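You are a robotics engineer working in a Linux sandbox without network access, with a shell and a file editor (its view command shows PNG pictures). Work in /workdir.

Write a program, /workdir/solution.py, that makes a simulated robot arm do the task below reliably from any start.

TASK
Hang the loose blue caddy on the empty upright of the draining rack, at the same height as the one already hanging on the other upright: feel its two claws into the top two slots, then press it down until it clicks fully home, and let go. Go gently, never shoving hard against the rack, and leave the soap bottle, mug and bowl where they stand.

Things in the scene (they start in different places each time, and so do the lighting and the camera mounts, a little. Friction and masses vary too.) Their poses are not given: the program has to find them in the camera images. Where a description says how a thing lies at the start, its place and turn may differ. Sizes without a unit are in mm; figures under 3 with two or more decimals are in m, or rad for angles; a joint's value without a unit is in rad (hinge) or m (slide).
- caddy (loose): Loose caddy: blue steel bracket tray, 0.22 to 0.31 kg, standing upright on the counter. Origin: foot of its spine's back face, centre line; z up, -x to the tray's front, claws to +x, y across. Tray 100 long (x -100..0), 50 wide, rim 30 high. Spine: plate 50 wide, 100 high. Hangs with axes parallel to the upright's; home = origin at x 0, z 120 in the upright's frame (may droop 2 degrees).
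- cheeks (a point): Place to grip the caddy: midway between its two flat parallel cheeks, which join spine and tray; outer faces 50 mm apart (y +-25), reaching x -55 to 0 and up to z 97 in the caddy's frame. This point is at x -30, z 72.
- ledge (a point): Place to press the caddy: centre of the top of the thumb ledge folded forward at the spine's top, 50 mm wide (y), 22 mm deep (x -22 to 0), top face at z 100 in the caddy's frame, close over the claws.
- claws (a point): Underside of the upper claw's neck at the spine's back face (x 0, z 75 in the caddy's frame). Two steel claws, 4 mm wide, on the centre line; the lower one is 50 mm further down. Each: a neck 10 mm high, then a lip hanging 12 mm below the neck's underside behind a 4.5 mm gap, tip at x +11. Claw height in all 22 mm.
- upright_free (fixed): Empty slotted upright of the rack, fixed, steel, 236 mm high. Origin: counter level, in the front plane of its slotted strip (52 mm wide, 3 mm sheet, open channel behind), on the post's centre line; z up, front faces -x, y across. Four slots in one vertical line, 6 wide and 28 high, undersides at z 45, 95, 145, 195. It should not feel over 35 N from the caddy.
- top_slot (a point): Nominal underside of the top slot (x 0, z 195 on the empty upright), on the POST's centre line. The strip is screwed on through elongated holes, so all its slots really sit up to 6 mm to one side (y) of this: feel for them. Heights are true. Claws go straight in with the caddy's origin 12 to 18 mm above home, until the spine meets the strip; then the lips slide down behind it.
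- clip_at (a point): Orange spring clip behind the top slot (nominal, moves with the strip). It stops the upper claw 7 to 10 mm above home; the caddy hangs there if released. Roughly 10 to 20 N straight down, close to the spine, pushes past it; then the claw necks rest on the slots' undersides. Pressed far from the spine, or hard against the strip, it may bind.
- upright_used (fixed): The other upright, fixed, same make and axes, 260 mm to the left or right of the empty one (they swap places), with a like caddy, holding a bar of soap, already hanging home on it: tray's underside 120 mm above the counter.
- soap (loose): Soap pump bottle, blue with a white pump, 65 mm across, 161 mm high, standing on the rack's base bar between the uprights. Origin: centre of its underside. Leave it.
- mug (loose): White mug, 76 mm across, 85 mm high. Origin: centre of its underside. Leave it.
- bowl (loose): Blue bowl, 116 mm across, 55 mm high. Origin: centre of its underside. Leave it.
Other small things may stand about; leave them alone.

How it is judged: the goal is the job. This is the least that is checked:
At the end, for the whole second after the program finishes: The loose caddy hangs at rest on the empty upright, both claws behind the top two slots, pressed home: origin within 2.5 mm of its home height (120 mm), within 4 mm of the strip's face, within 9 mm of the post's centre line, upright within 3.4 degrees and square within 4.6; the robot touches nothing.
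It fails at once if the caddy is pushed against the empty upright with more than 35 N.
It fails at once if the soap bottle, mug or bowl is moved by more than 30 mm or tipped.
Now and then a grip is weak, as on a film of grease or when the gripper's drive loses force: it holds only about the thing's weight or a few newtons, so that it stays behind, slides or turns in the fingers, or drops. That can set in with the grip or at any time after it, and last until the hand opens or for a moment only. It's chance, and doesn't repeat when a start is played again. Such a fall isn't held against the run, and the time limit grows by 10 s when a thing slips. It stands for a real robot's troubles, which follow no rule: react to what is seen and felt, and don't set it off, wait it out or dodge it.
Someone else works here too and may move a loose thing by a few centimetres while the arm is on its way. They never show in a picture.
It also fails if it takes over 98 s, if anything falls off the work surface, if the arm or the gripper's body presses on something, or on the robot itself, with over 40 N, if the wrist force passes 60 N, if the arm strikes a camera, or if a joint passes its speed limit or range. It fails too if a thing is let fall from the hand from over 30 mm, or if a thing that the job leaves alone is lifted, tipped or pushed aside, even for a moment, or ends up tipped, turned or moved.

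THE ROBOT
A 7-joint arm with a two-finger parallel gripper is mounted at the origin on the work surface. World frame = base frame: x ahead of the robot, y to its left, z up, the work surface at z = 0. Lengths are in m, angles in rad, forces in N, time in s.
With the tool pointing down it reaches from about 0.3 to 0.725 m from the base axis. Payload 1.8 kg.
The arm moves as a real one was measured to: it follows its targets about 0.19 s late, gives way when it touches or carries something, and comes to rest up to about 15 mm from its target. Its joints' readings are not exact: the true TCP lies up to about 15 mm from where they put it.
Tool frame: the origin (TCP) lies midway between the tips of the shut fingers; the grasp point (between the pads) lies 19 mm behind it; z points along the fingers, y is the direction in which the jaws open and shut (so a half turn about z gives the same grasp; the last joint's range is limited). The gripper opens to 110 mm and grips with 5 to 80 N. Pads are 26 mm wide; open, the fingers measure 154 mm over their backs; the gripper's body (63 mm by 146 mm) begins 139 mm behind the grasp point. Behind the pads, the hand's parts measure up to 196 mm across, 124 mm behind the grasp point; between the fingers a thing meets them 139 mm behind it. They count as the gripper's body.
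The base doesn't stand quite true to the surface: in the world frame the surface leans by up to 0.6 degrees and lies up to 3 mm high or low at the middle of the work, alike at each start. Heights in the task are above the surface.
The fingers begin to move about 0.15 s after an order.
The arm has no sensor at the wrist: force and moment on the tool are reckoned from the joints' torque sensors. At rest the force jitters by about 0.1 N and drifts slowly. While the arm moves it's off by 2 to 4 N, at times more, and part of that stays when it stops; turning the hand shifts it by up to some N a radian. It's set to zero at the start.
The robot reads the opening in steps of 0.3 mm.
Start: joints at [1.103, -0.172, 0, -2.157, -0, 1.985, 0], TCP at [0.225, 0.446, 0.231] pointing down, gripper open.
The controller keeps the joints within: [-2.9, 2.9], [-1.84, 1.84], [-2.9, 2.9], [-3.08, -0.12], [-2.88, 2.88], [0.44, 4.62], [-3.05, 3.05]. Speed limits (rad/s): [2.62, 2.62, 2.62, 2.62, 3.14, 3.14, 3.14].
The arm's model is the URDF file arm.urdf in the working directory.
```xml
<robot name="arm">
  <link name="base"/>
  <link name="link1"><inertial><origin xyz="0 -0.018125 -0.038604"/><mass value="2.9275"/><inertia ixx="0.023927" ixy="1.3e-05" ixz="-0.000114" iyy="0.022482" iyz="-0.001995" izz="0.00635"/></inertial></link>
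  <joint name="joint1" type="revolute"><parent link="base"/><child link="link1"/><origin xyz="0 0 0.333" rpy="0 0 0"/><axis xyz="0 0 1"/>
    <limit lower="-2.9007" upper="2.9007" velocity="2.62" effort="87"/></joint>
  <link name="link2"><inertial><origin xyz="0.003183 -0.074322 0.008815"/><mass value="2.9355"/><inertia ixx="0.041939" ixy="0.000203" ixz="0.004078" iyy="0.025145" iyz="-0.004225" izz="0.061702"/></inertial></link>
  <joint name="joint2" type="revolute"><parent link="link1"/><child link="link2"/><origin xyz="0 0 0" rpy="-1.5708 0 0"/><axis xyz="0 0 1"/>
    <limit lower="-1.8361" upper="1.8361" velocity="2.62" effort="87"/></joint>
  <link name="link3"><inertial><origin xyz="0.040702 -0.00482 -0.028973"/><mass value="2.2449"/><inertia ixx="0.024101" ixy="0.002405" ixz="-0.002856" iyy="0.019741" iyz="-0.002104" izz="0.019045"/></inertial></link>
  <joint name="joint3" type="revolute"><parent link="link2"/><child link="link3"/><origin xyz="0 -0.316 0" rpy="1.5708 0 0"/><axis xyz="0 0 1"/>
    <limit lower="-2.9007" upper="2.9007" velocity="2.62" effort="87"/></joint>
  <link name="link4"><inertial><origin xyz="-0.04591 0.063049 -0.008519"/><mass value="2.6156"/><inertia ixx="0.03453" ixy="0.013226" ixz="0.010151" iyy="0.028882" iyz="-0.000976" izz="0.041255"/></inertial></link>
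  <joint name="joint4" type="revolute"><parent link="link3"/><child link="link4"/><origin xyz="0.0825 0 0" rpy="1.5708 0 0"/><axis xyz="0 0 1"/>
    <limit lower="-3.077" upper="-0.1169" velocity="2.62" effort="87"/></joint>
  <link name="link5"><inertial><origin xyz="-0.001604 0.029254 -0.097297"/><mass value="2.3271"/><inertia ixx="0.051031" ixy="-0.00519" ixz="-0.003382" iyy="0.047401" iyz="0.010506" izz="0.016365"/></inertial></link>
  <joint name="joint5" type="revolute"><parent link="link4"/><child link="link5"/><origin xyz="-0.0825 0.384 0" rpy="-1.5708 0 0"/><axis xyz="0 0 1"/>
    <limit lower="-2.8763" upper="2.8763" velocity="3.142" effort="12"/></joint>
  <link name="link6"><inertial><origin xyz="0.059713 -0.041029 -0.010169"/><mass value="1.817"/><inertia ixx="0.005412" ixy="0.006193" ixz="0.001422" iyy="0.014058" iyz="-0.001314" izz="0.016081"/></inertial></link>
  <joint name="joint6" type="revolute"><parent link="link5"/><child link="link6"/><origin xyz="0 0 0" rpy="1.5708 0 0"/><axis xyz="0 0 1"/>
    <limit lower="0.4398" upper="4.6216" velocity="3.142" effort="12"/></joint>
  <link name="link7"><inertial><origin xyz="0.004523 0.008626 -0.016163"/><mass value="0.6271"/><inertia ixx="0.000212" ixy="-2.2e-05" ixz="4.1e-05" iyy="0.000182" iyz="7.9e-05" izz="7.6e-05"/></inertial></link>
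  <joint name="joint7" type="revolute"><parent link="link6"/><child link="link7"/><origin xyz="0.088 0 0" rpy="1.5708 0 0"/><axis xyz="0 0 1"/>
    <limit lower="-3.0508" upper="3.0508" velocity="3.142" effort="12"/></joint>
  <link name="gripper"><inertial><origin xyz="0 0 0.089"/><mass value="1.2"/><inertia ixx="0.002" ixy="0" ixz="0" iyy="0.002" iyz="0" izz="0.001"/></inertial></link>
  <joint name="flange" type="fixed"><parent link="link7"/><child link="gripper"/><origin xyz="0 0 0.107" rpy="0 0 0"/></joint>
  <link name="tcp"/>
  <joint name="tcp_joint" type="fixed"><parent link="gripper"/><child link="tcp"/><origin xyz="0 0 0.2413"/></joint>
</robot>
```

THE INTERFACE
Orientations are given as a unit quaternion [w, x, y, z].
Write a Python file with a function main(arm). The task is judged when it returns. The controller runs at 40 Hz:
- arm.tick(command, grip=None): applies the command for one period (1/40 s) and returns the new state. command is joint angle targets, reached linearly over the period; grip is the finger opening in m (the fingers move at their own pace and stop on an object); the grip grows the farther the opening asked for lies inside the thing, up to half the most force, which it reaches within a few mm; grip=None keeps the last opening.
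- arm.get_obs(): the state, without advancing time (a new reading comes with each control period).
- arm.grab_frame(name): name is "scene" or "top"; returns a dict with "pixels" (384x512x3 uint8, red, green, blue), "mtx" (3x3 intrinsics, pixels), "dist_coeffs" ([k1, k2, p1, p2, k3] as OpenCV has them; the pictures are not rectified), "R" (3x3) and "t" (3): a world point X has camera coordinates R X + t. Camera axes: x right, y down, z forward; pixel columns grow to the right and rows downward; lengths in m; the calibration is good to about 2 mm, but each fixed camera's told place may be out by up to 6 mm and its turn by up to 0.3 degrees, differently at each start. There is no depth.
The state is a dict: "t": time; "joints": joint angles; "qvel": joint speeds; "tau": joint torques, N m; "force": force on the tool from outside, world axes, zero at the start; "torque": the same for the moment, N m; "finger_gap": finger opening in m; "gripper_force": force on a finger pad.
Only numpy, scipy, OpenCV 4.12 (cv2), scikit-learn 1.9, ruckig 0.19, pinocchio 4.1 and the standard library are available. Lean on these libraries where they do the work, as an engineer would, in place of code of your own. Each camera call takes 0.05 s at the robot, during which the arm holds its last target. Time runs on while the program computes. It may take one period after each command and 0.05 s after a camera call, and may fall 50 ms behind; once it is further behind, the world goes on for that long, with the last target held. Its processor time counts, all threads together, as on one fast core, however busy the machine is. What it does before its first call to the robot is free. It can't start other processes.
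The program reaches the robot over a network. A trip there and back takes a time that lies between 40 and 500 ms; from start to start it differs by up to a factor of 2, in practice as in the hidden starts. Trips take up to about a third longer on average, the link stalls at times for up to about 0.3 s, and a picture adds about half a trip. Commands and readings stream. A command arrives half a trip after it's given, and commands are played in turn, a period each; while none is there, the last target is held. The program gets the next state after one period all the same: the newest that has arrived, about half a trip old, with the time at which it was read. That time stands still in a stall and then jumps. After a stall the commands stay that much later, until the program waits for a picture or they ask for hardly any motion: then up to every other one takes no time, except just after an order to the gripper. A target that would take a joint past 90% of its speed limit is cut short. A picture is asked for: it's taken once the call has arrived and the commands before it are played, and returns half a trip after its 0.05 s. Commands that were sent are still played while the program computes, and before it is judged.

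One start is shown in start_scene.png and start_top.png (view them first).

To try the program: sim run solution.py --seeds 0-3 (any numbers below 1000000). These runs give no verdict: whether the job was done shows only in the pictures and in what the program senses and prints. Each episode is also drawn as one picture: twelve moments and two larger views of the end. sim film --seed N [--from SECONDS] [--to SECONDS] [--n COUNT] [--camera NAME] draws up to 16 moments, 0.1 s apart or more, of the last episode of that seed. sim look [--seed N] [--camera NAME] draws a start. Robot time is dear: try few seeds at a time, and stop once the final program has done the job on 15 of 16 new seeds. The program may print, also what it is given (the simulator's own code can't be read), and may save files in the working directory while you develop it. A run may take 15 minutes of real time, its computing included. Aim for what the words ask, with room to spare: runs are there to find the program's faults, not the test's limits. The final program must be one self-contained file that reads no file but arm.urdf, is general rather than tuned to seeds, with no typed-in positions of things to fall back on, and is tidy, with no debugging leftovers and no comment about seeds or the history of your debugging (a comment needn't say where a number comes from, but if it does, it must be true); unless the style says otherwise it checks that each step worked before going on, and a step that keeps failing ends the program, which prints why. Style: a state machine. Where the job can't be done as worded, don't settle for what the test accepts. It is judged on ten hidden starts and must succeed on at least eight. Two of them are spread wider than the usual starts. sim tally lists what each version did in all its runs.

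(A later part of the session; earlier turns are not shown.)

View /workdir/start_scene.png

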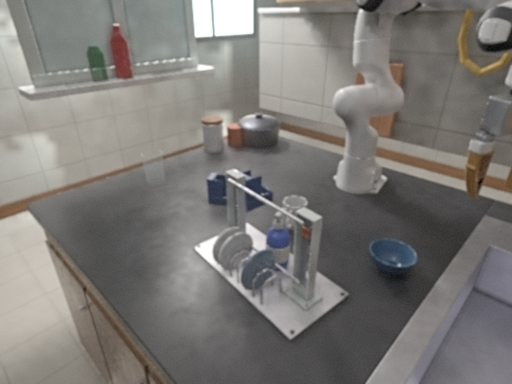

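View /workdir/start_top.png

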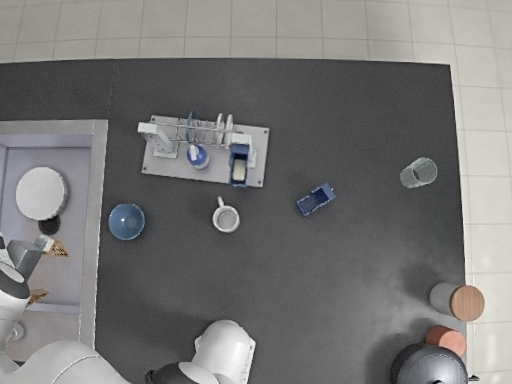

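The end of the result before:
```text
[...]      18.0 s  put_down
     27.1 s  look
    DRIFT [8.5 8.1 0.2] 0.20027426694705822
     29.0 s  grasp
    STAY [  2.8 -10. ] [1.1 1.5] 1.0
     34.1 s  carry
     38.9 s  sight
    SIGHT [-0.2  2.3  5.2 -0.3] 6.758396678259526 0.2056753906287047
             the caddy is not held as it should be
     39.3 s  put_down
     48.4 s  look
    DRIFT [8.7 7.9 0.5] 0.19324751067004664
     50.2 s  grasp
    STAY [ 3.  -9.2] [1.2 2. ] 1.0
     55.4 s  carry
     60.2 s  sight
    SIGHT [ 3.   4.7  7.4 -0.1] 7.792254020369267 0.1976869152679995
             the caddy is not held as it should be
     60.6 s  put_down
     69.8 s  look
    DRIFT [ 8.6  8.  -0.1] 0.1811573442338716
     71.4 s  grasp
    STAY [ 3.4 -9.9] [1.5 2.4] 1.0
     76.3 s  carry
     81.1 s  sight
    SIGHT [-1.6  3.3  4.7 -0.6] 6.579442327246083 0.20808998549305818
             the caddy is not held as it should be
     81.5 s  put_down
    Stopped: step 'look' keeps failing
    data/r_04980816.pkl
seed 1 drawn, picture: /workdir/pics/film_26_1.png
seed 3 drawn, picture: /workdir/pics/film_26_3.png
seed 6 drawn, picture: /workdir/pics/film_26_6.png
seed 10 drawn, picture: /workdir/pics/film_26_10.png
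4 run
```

```bash
cd /workdir; cat > dev/rs.py <<'E'
"""replay the sight state on logged pictures"""
import sys,pickle,io,contextlib;sys.path.insert(0,'.')
from solution import *
import solution
np.set_printoptions(precision=1,suppress=True,linewidth=150)
fo=solution.fit_outline;out=[]
def spy(S,st,sg,m=8):
    r=fo(S,st,sg,m)
    if draw:
      s=S[-1];v=s.view;u=v.project(s.shapes_at(r[0]).reshape(-1,3).mean(0)).astype(int)-40;px=np.mgrid[u[0]:u[0]+80,u[1]:u[1]+80].reshape(2,-1).T;ok=s.usable(px).reshape(80,80).T
      m=s.mask[u[1]:u[1]+80,u[0]:u[0]+80]*255;im=np.vstack([cv2.resize(a.astype(np.uint8),(320,320),interpolation=0) for a in(v.rgb[u[1]:u[1]+80,u[0]:u[0]+80,::-1],np.dstack([m,m,np.where(ok,m,128)]))])
      for q in v.project(s.shapes_at(r[0])): cv2.polylines(im,[cv2.convexHull(((q-u+.5)*4+[0,320]).astype(np.int32))],True,(0,200,0))
      out.append(im)
    return r
solution.fit_outline=spy
for sd in sys.argv[1:]:
  d=pickle.load(open(f'data/run{sd}.pkl','rb'));P=d['pics'];cur=[]
  class A:
    def get_obs(s):return d['log'][0]
  j=Job(A());r=j.robot
  def view(n):
    p=cur.pop(0) if len(cur)>1 else cur[0];r.state=p['state'];r.recent.clear();r.recent.append(r.state);return View(p['frame'],j.corrections[n])
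  j.view=view;r.settle=r.move=r.wait=lambda*a,**k:True;draw=False;cur=P[:2];j.survey()
  k=[i for i,p in enumerate(P) if p['tag']=='sight'][0];l=max(i for i in range(k) if P[i]['tag']=='look');cur=[P[l]]
  with contextlib.redirect_stdout(io.StringIO()): j.look()
  cur=[p for p in P[k:k+2] if p['tag']=='sight'];j.in_hand=pin.SE3(P[k]['in_hand']);draw=True;print(sd);j.sight()
out+=[out[0]*0]*(-len(out)%6);cv2.imwrite('/tmp/c.png',np.vstack([np.hstack(out[k:k+6]) for k in range(0,len(out),6)]))
E
python dev/rs.py 1 3 6 10
```

View /tmp/c.png

```text
1
SIGHT [-15.9   5.3  -2.6  -2. ] 5.217251766186364 0.20053713114079486
         the caddy is not held as it should be
3
SIGHT [ 2.8  3.9  2.4 -0.2] 3.9879831535692563 0.18682528140099344
SIGHT [-3.9 12.8  4.1 10.2] 2.7566318573573882 [2.4 1.4 1.8 0.4 3. ] 0.13136365234607408
6
SIGHT [ 4.7  8.7  5.3 -0.2] 8.772528319563238 0.2491294792150896
         the caddy is not held as it should be
10
SIGHT [ 2.   4.2  6.8 -0.2] 7.054301251647052 0.21011755998130408
         the caddy is not held as it should be
```

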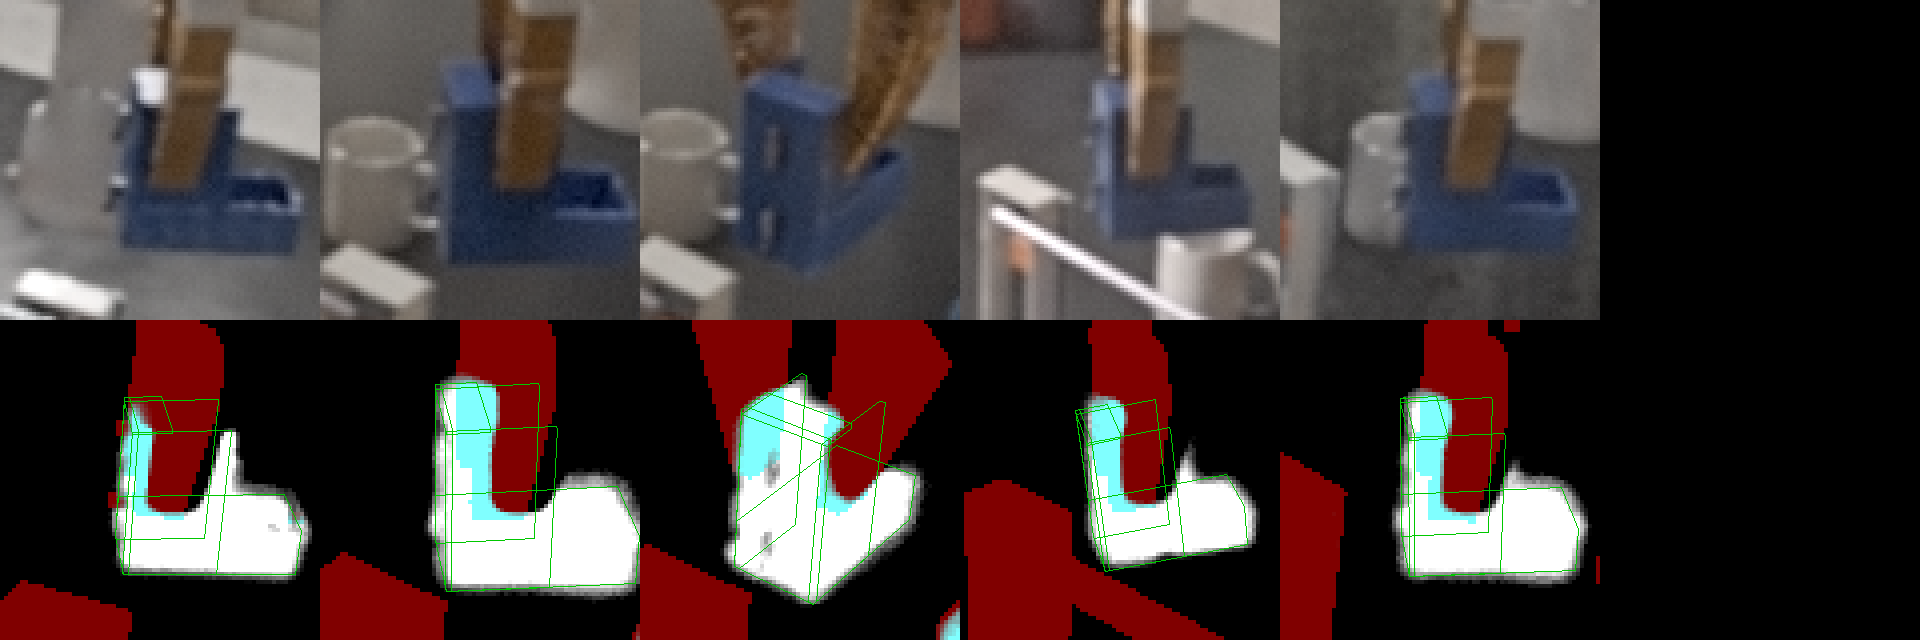

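```bash
cd /workdir; cat > dev/ed.py <<'E'
s=open('/workdir/solution.py').read()
def rep(a,b):
    global s
    assert s.count(a)==1,(s.count(a),a)
    s=s.replace(a,b)
def between(a,b,new):
    global s
    i=s.index(a);j=s.index(b,i);s=s[:i]+new+s[j:]
def save(): open('/workdir/solution.py','w').write(s)
E
python - <<'E'
exec(open('dev/ed.py').read())
between('    def sighting(self','    def fingers','''    def sighting(self, scene, shapes_at):
        """A sighting of the caddy in the scene camera, without what is hidden, glaring or blue anyway."""
        solids = np.vstack([place(self.rack, RACK), self.hung])
        near_fingers = scene.pixels_near(self.fingers(), 7)
        fingers = np.zeros(scene.grey.shape, np.uint8)
        fingers[near_fingers[:, 1], near_fingers[:, 0]] = at(scene.orange, near_fingers) > 0.5
        glare = np.uint8((scene.grey > self.first_scene.grey + 25) & (scene.grey > 135))
        spoilt = self.scene_blue | scene.teal | (widen(glare, 1) > 0) | (widen(fingers, 4) > 0)
        return Sighting(scene, scene.blue, shapes_at, lambda p: (scene.distance(solids, p) > 1.5) & ~at(spoilt, p))

''')
rep('''def soft_mask(''','''def widen(image, pixels):
    return cv2.dilate(image, cv2.getStructuringElement(cv2.MORPH_ELLIPSE, (2 * pixels + 1,) * 2))


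def soft_mask(''')
rep('cv2.dilate(scene.blue, np.ones((3, 3)))','widen(scene.blue, 1)')
rep("self.sighting(scene, None, self.park.translation - self.robot.tool.translation)","self.sighting(scene, None)")
rep("def take_sighting(guess)","def take_sighting()");rep("take_sighting(np.zeros(5))","take_sighting()");rep("take_sighting(x)]","take_sighting()]")
rep(", axes @ (guess[:3] * [1, 1, 0]))",")")
rep("[7 * MM] * 3 + [3 * MM, 15 * DEG]","[7 * MM] * 3 + [6 * MM, 15 * DEG]")
rep("[6 * MM] * 3 + [3 * MM, 3 * DEG]","[7 * MM] * 3 + [6 * MM, 2 * DEG]")
save()
E
python dev/rs.py 1 3 6 10
```

View /tmp/c.png

```text
1
SIGHT [-7.8  5.7  4.  -6.1] 2.251680112878313 0.08478687871296679
SIGHT [-8.2  7.9  4.5 -4.1] 2.2587831621200856 [4.4 0.9 2.3 0.4 4.3] 0.08118275697680374
3
SIGHT [-7.6 -0.9 -2.2 -3.2] 0.5634193834491611 0.08323232302012125
SIGHT [-5.6 10.5  3.2  6.8] 0.9673886780739132 [2.6 1.5 1.9 0.4 3.1] 0.07165853494300665
6
SIGHT [-0.5  7.5  8.  -3.5] 3.7412049016087994 0.08605996985988949
SIGHT [ 1.5  9.9 10.  -3.3] 3.3558418364560656 [4.8 4.2 2.4 4.6 4.2] 0.08669057759290744
10
SIGHT [-9.3 -2.6  2.3 -4. ] 2.9470147769721518 0.08753522813227115
SIGHT [-14.2  -6.8  -1.3  -4.7] 2.9456267530305627 [4.5 4.  2.3 4.6 3.4] 0.08591984146861589
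```

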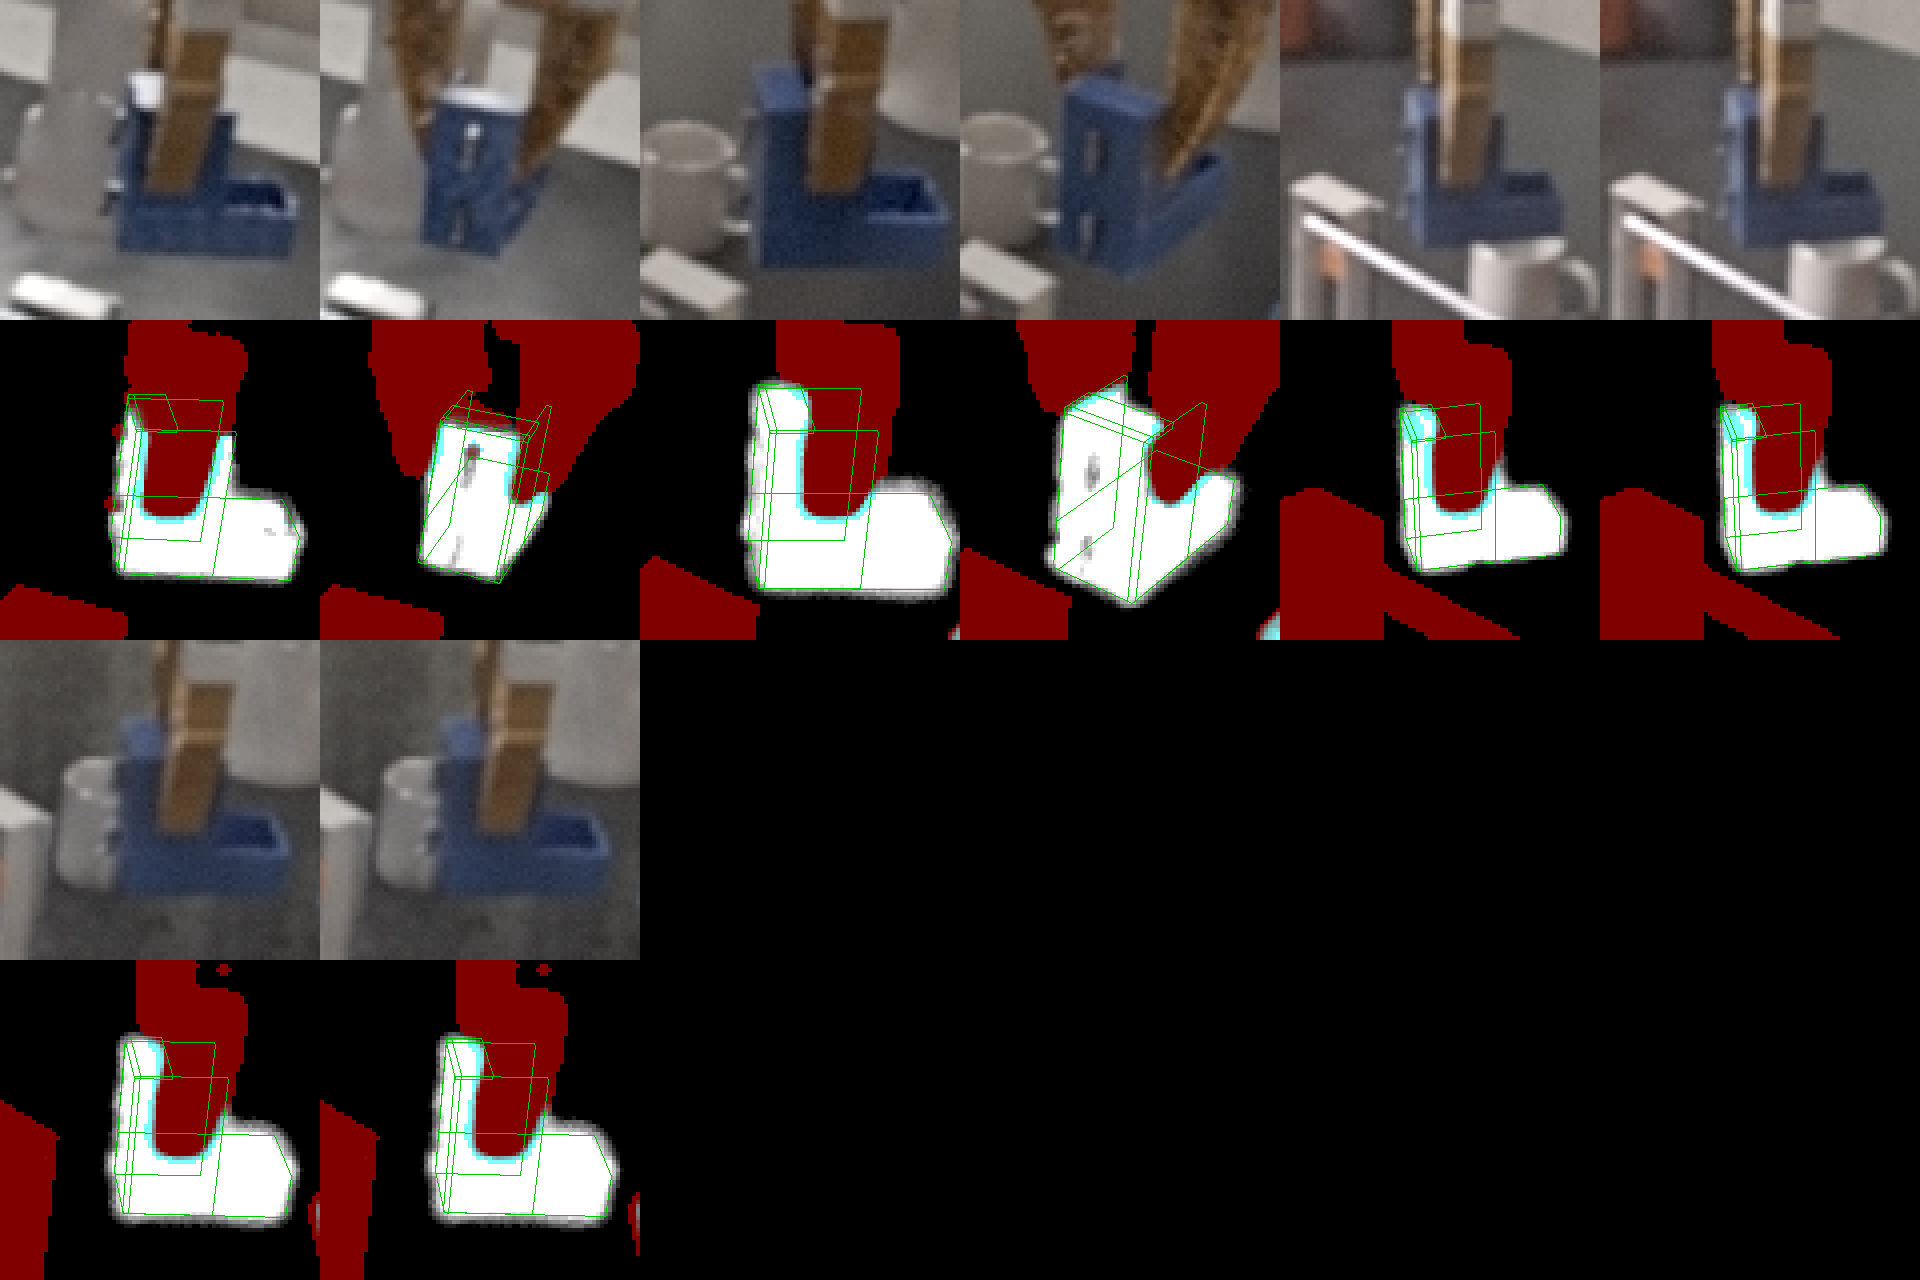

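```bash
cd /workdir; cat > dev/th.py <<'E'
import sys,pickle;sys.path.insert(0,'.')
from solution import *
np.set_printoptions(precision=1,suppress=True,linewidth=170)
class A:
    def __init__(s,i): s.d=pickle.load(open(f'data/s{i}.pkl','rb'))
    def get_obs(s): return dict(joints=np.array([1.1,-.17,0,-2.16,0,1.98,0]),t=0,finger_gap=.1)
    def tick(s,*a): return s.get_obs()
    def grab_frame(s,n): return s.d[n][0]
for i in range(12):
    j=Job(A(i));j.survey();sc=j.first_scene;j.scene_blue&=False;ok=j.sighting(sc,None).usable
    a=fit_outline([Sighting(sc,sc.blue,lambda x:place(j.caddy*pose(CHEEKS+x[:3],pitch=x[3])*pose(-CHEEKS),CADDY),ok)],np.zeros(4),[.003,.003,.005,.2])
    U=j.rack*pose([0,-j.rack.actInv(j.upright).translation[1],0]);S=place(j.rack,RACK)
    b=fit_outline([Sighting(sc,sc.blue,lambda x:place(U*pose(CLAW_TIP+[0,x[0],.12+x[1]],pitch=x[2])*pose(-CLAW_TIP),CADDY),lambda p:(sc.distance(S,p)>1.5)&~at(sc.teal,p))],np.zeros(3),[.003,.01,.03],5)
    print(i,a[0]*[1e3,1e3,1e3,57.3],round(a[2],2),' hung',b[0]*[1e3,1e3,57.3],round(b[2],2),np.round(pin.rpy.matrixToRpy(j.caddy.rotation)[2]*57.3,1))
E
python dev/th.py; python - <<'E'
exec(open('dev/ed.py').read())
between('def soft_mask','class View','''def soft_mask(tint, faint, full):
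    """0..1 mask of a tint, measured against its local strength so that lighting hardly moves the outline."""
    tint = tint - np.median(tint[::4, ::4])
    strength = np.clip(widen(cv2.blur(tint, (3, 3)), 3), faint, full)
    return np.clip((tint / strength - 0.25) / 0.5, 0, 1)


''')
rep('''        self.blue = soft_mask((blue - (red + green) / 2) / (blue + 40), 0.15, 0.28)
''','''        chroma = blue - (red + green) / 2
        self.blue = np.minimum(soft_mask(chroma, 16, 45), soft_mask(chroma / (blue + 40), 0.13, 0.22))
''')
save()
E
python dev/th.py;python dev/rs.py 1 3 6 10
```

View /tmp/c.png

```text
0 [-2.9 -2.5  3.5 -4.1] 0.1  hung [ 2.3  3.4 -0.1] 0.09 -83.6
1 [ 2.1 -0.4  0.9  1.2] 0.15  hung [2.1 2.3 1.5] 0.17 144.4
2 [-1.9  1.4 -0.8  2.4] 0.17  hung [ 1.   2.7 -1.1] 0.1 -26.9
3 [ 0.1 -1.2  2.1 -2. ] 0.11  hung [ 6.3 22.2 -9.7] 0.07 -48.0
4 [-2.6  0.9  1.6 -1.1] 0.24  hung [-0.5  2.8 -0.9] 0.1 178.2
5 [-0.7 -1.8  1.3 -2.6] 0.1  hung [ 0.9  3.5 -0.1] 0.08 -82.9
6 [ 4.6 -0.9  1.4  2.7] 0.13  hung [0.3 0.4 1. ] 0.11 150.4
7 [-3.3 -2.3  5.3 -1.9] 0.15  hung [ 2.5  4.4 -0.2] 0.1 -69.2
8 [-0.7 -0.5  1.4 -1.6] 0.11  hung [-0.3 -1.7  1.6] 0.11 -78.9
9 [ 0.7 -0.3  0.3  0.5] 0.12  hung [-0.2 -9.2  2. ] 0.16 -143.8
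10 [ 1.2  5.4  6.2 -7.1] 1.0  hung [-1.2 -0.5 -1.2] 0.15 67.0
11 [-1.2  2.1  2.7 -2.3] 0.11  hung [1.1 1.5 0.2] 0.08 38.8
0 [-3.7 -3.6  2.1 -2. ] 0.14  hung [ 0.7  2.5 -0.3] 0.1 -84.8
1 [3.2 0.2 0.7 1.6] 0.15  hung [2.5 3.8 0.9] 0.19 144.8
2 [-3.5  0.9 -0.   0.8] 0.22  hung [ 1.2  3.3 -1.1] 0.1 -25.8
3 [ 0.4 -1.   0.1 -1.2] 0.12  hung [ 4.5 20.6 -9. ] 0.08 -48.0
4 [-0.  -0.1  1.5 -1. ] 0.3  hung [-0.4  2.4 -0.4] 0.1 176.6
5 [-1.2 -2.   0.9 -1.2] 0.11  hung [0.9 2.4 0.4] 0.09 -81.8
6 [5.7 0.1 0.9 2.7] 0.17  hung [0.1 1.5 0.1] 0.16 150.9
7 [-3.8 -3.7  3.3 -0.3] 0.2  hung [ 2.1  4.2 -0.6] 0.12 -69.8
8 [-0.8 -1.3  0.6 -0.4] 0.15  hung [ 0.2 -1.   1. ] 0.16 -79.1
9 [ 0.5 -0.4  0.2 -0.6] 0.12  hung [-0.1 -8.   1.2] 0.23 -144.5
10 [ 0.1  2.5  6.1 -5. ] 1.0  hung [ 0.2  1.6 -1.4] 0.18 67.0
11 [-0.8  1.3  1.8  0.5] 0.14  hung [1.4 1.5 1.4] 0.1 38.7
1
SIGHT [-12.6   4.4   2.   -6.5] 2.744882780556166 0.07622789564090242
SIGHT [-14.4   6.5   1.8  -4. ] 3.0793046713190964 [4.3 0.9 2.2 0.4 4.4] 0.08115528166476141
3
SIGHT [-13.   -4.1  -5.8  -4. ] 0.9582002948927882 0.10090502412970072
SIGHT [-12.2   6.6  -1.2   6. ] 1.3158265621501684 [2.6 1.5 1.9 0.4 3.2] 0.08230277128839951
6
SIGHT [-3.2  5.2  6.1 -4.1] 3.5649970798930397 0.12253089262004782
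SIGHT [-1.7  7.3  7.9 -4.1] 2.992195989143865 [4.9 4.2 2.4 4.6 4.7] 0.11963014444948168
10
SIGHT [-15.   -7.3  -0.9  -4.9] 2.7842604438240923 0.10074350648735886
SIGHT [-20.3 -11.9  -5.1  -5.7] 2.8948556474420504 [4.4 3.9 2.2 4.6 3.3] 0.0956102365885702
```

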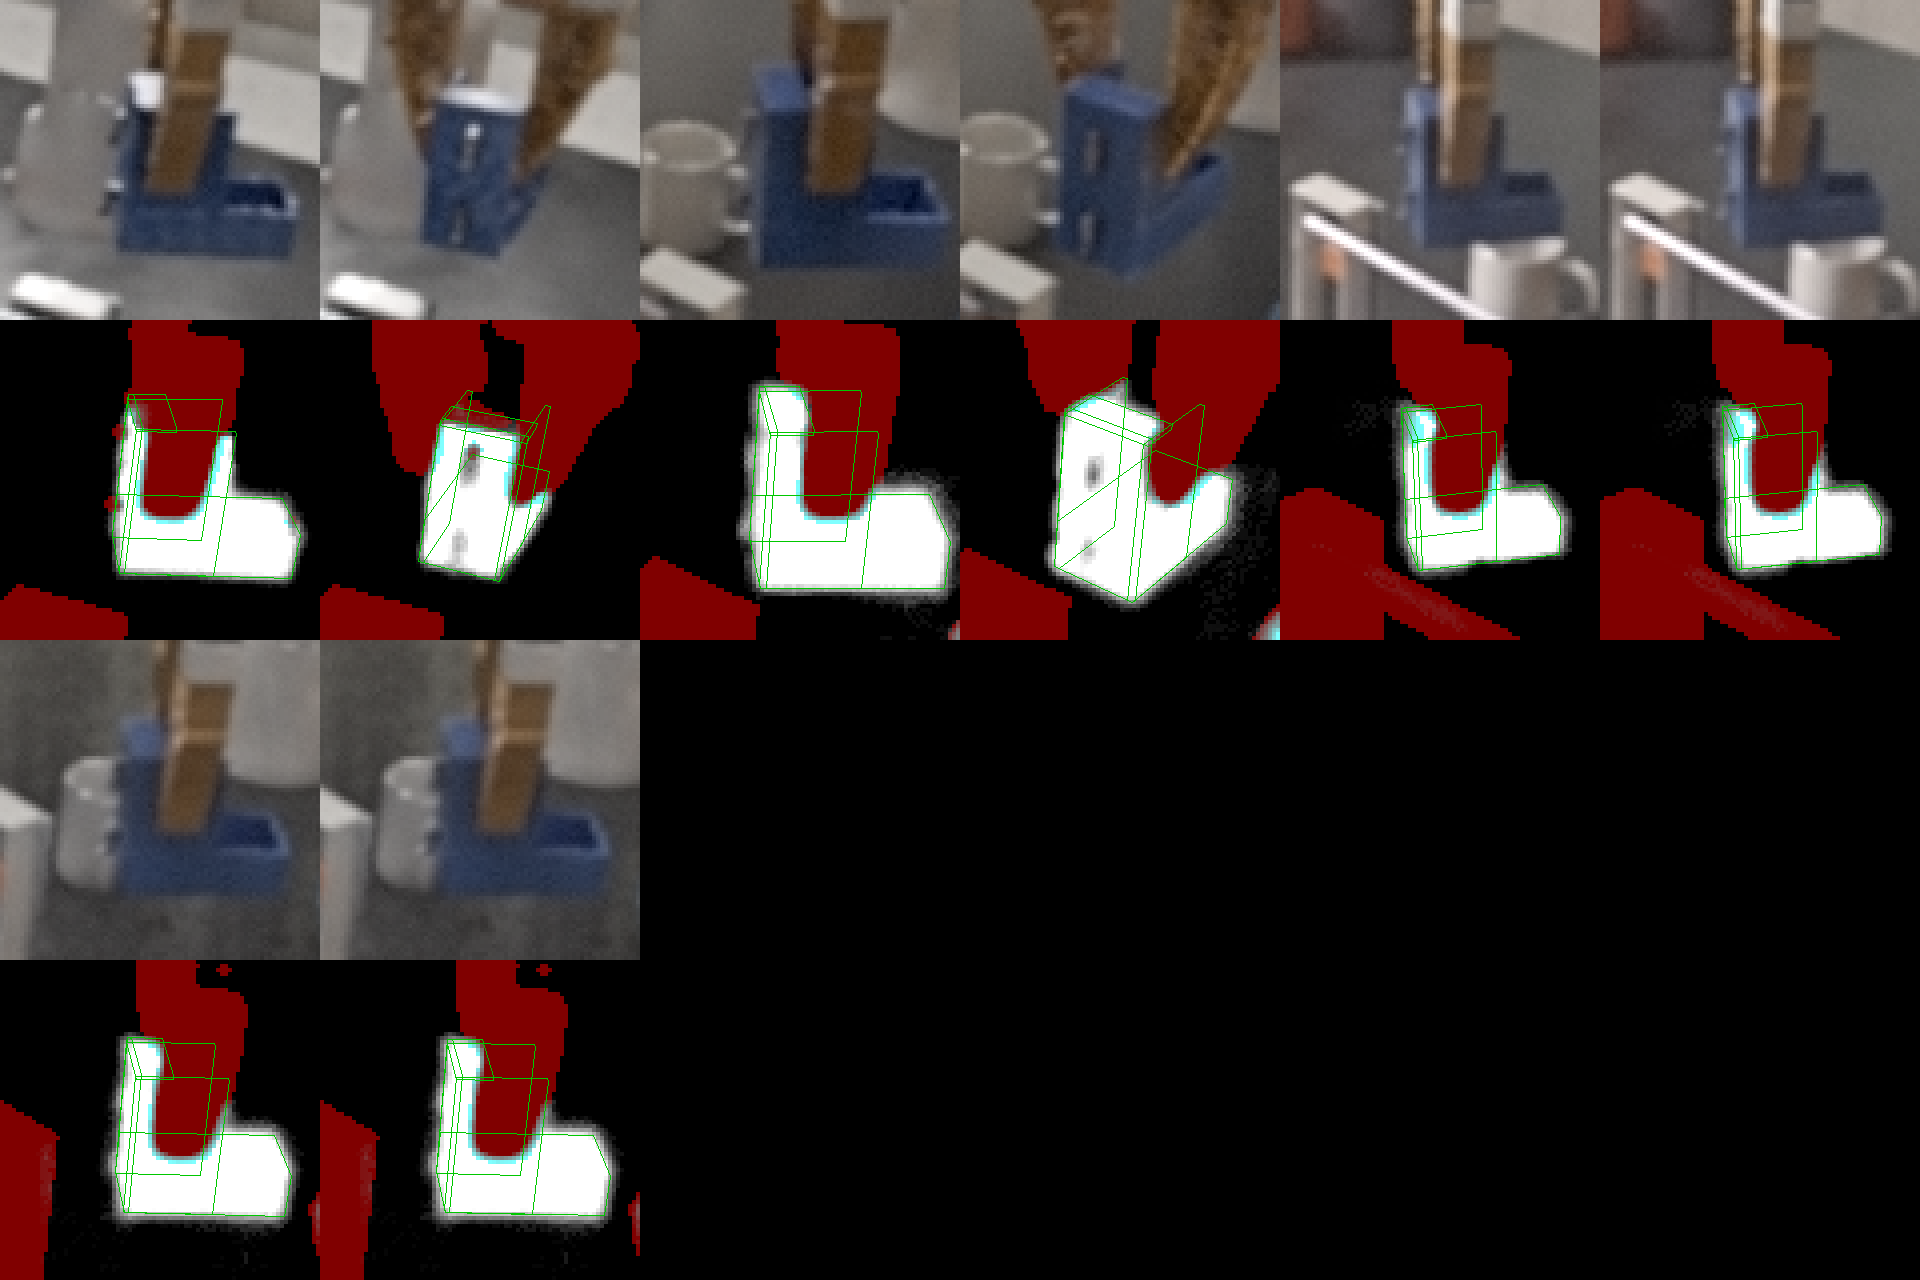

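```bash
cd /workdir; python - <<'E'
exec(open('dev/ed.py').read())
between('def soft_mask','class View','''def soft_mask(chroma, level, least):
    """0..1 mask of the things whose chroma is above a share (least) of their level.

    The outline lies halfway between the local background's chroma and the thing's own, where
    neither lighting nor blur moves it much.
    """
    share = cv2.blur(chroma / (level + 40), (3, 3))
    near = widen(np.float32(share > least), 3)
    plain = (1 - near) * (share > -least)
    chroma = chroma - cv2.blur(chroma * plain, (21, 21)) / (cv2.blur(plain, (21, 21)) + 0.01)
    strength = np.maximum(widen(cv2.blur(chroma, (3, 3)), 3), 12)
    return near * np.clip((chroma / strength - 0.2) / 0.5, 0, 1)


''')
between('        chroma = blue - (red','        self.teal','''        self.blue = soft_mask(blue - (red + green) / 2, blue, 0.13)
        self.orange = soft_mask(cv2.morphologyEx(red - blue, cv2.MORPH_CLOSE, np.ones((3, 3))), red, 0.19)
''')
rep("0.5 * scaled]","PIXEL_DOUBT * scaled]");rep("0.25 * np.linalg.inv","PIXEL_DOUBT ** 2 * np.linalg.inv")
rep('''Sighting = namedtuple''','''PIXEL_DOUBT = 1.8       # far above a pixel's noise, because neighbouring pixels err together
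Sighting = namedtuple''')
save()
E
python dev/th.py;python dev/rs.py 1 3 6 10
cat > dev/tl.py <<'E'
import sys,pickle,glob,time;sys.path.insert(0,'.')
from solution import *
import solution
np.set_printoptions(precision=1,suppress=True,linewidth=150)
fo=solution.fit_outline
def spy(*a):
    r=fo(*a);M.append(round(float(r[2]),2));return r
solution.fit_outline=spy
for f in sorted(glob.glob('data/run*.pkl')):
  d=pickle.load(open(f,'rb'));P=d['pics'];cur=P[:2];M=[]
  class A:
    def get_obs(s):return d['log'][0]
  j=Job(A());r=j.robot
  def view(n):
    p=cur.pop(0);r.state=p['state'];r.recent.clear();r.recent.append(r.state);return View(p['frame'],j.corrections[n])
  j.view=view;r.settle=r.move=r.wait=lambda*a,**k:True;j.survey();a=j.caddy;cur=[P[2]];M=[];print(f,end=' ');j.look();e=a.actInv(j.caddy);print('    ',M,e.translation*1e3,round(pin.rpy.matrixToRpy(e.rotation)[2]*57.3,1))
E
python dev/tl.py
```

View /tmp/c.png

```text
0 [-1.3 -2.3  3.4 -1.1] 0.07  hung [1.6 3.1 0.1] 0.09 -85.3
1 [2.7 0.  1.5 0.8] 0.11  hung [0.2 0.4 0.1] 0.2 144.9
2 [-3.3  0.4  1.   0.5] 0.09  hung [ 1.7  2.9 -0.3] 0.09 -25.5
3 [-0.3 -0.3  1.3 -0.3] 0.14  hung [ 3.2 13.1 -1.7] 0.24 -48.0
4 [ 1.1 -0.2  3.7 -1.8] 0.12  hung [0.3 2.5 0.1] 0.08 176.3
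5 [-0.5 -1.   1.9 -0.4] 0.09  hung [0.6 2.8 0.3] 0.08 -82.6
6 [ 6.1 -0.6  2.6  0.8] 0.12  hung [ 0.4 -0.7  1. ] 0.16 150.4
7 [-3.1 -2.9  4.3  1.4] 0.1  hung [2.2 4.3 0.1] 0.1 -70.1
8 [-0.8 -0.9  1.8  0.5] 0.09  hung [ 1.2  3.2 -0. ] 0.18 -79.7
9 [ 0.2 -0.5  0.1 -0.3] 0.08  hung [ 2.7 -0.3  0.6] 0.45 -144.3
10 [-0.   0.5  1.3 -0.8] 1.0  hung [1.9 2.6 0.3] 0.12 67.0
11 [-0.6  1.2  1.3 -0.5] 0.11  hung [3.2 5.5 0.8] 0.1 38.6
1
SIGHT [-4.3  6.4  6.1 -5.5] 2.313899942187085 0.0880956252950354
SIGHT [-4.9  7.6  6.1 -4.5] 1.737214470753366 [ 5.7  1.5  3.   1.2 13.9] 0.09023565306046982
3
SIGHT [-2.7  1.7  0.5 -2.3] 1.4892453187332322 0.0643683068966281
SIGHT [-5.6  8.4  1.7  4.6] 0.7099343640916841 [ 4.5  2.7  3.3  1.4 11.4] 0.07182564546478305
6
SIGHT [-5.3  3.8  4.6 -4.8] 3.0828249602508406 0.06767603380902056
SIGHT [-5.2  4.7  6.3 -5.1] 1.510978577912738 [ 5.4  5.   3.2  4.6 15.4] 0.06293148818560408
10
SIGHT [-4.6  1.2  5.2 -3.1] 4.160805021127214 0.08609179803981797
SIGHT [-5.5  1.2  5.9 -3.7] 2.739451811211063 [ 5.4  4.7  3.3  4.6 12.7] 0.08269913377198712
data/run0.pkl DRIFT [ 9.4 14.  -0.7] 0.6553769041268304
     [0.66, 0.08, 0.26] [ 0.1 -1.   0. ] -0.8
data/run1.pkl DRIFT [ 5.8  7.8 -0.2] 0.15907764308866948
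     [0.16, 0.21, 0.09] [-0.1  0.3  0. ] -0.0
data/run10.pkl DRIFT [ 7.5  7.  -0. ] 0.1634795310096298
     [0.16, 0.11, 0.21, 0.31, 0.31] [-0. -0. -0.] -0.4
data/run2.pkl DRIFT [ 6.5  8.6 -0.1] 0.16498150998185673
     [0.16, 0.08, 0.24] [18.5 -1.5 -0. ] -0.6
data/run3.pkl DRIFT [7.5 2.8 0.1] 0.15516919473108037
     [0.16, 0.08, 0.18] [-24.5   4.7   0. ] -0.4
data/run5.pkl DRIFT [ 6.4  2.4 -0. ] 0.16510611111640217
     [0.17, 0.09, 0.24] [ 0.1 -0.5 -0. ] -0.3
data/run6.pkl DRIFT [11.5  5.2 -0. ] 0.14110373727620096
     [0.14, 0.23, 0.12] [-0.8  0.3  0. ] 0.1
data/run8.pkl DRIFT [ 9.1  2.3 -0.1] 0.16785200634646996
     [0.17, 0.08, 0.24] [-11.2  11.    0. ] -0.7
data/run9.pkl DRIFT [5.8 6.7 0. ] 0.19693919566895257
     [0.2, 0.09, 0.32, 0.32] [20.7 -2.8 -0. ] -0.1
```

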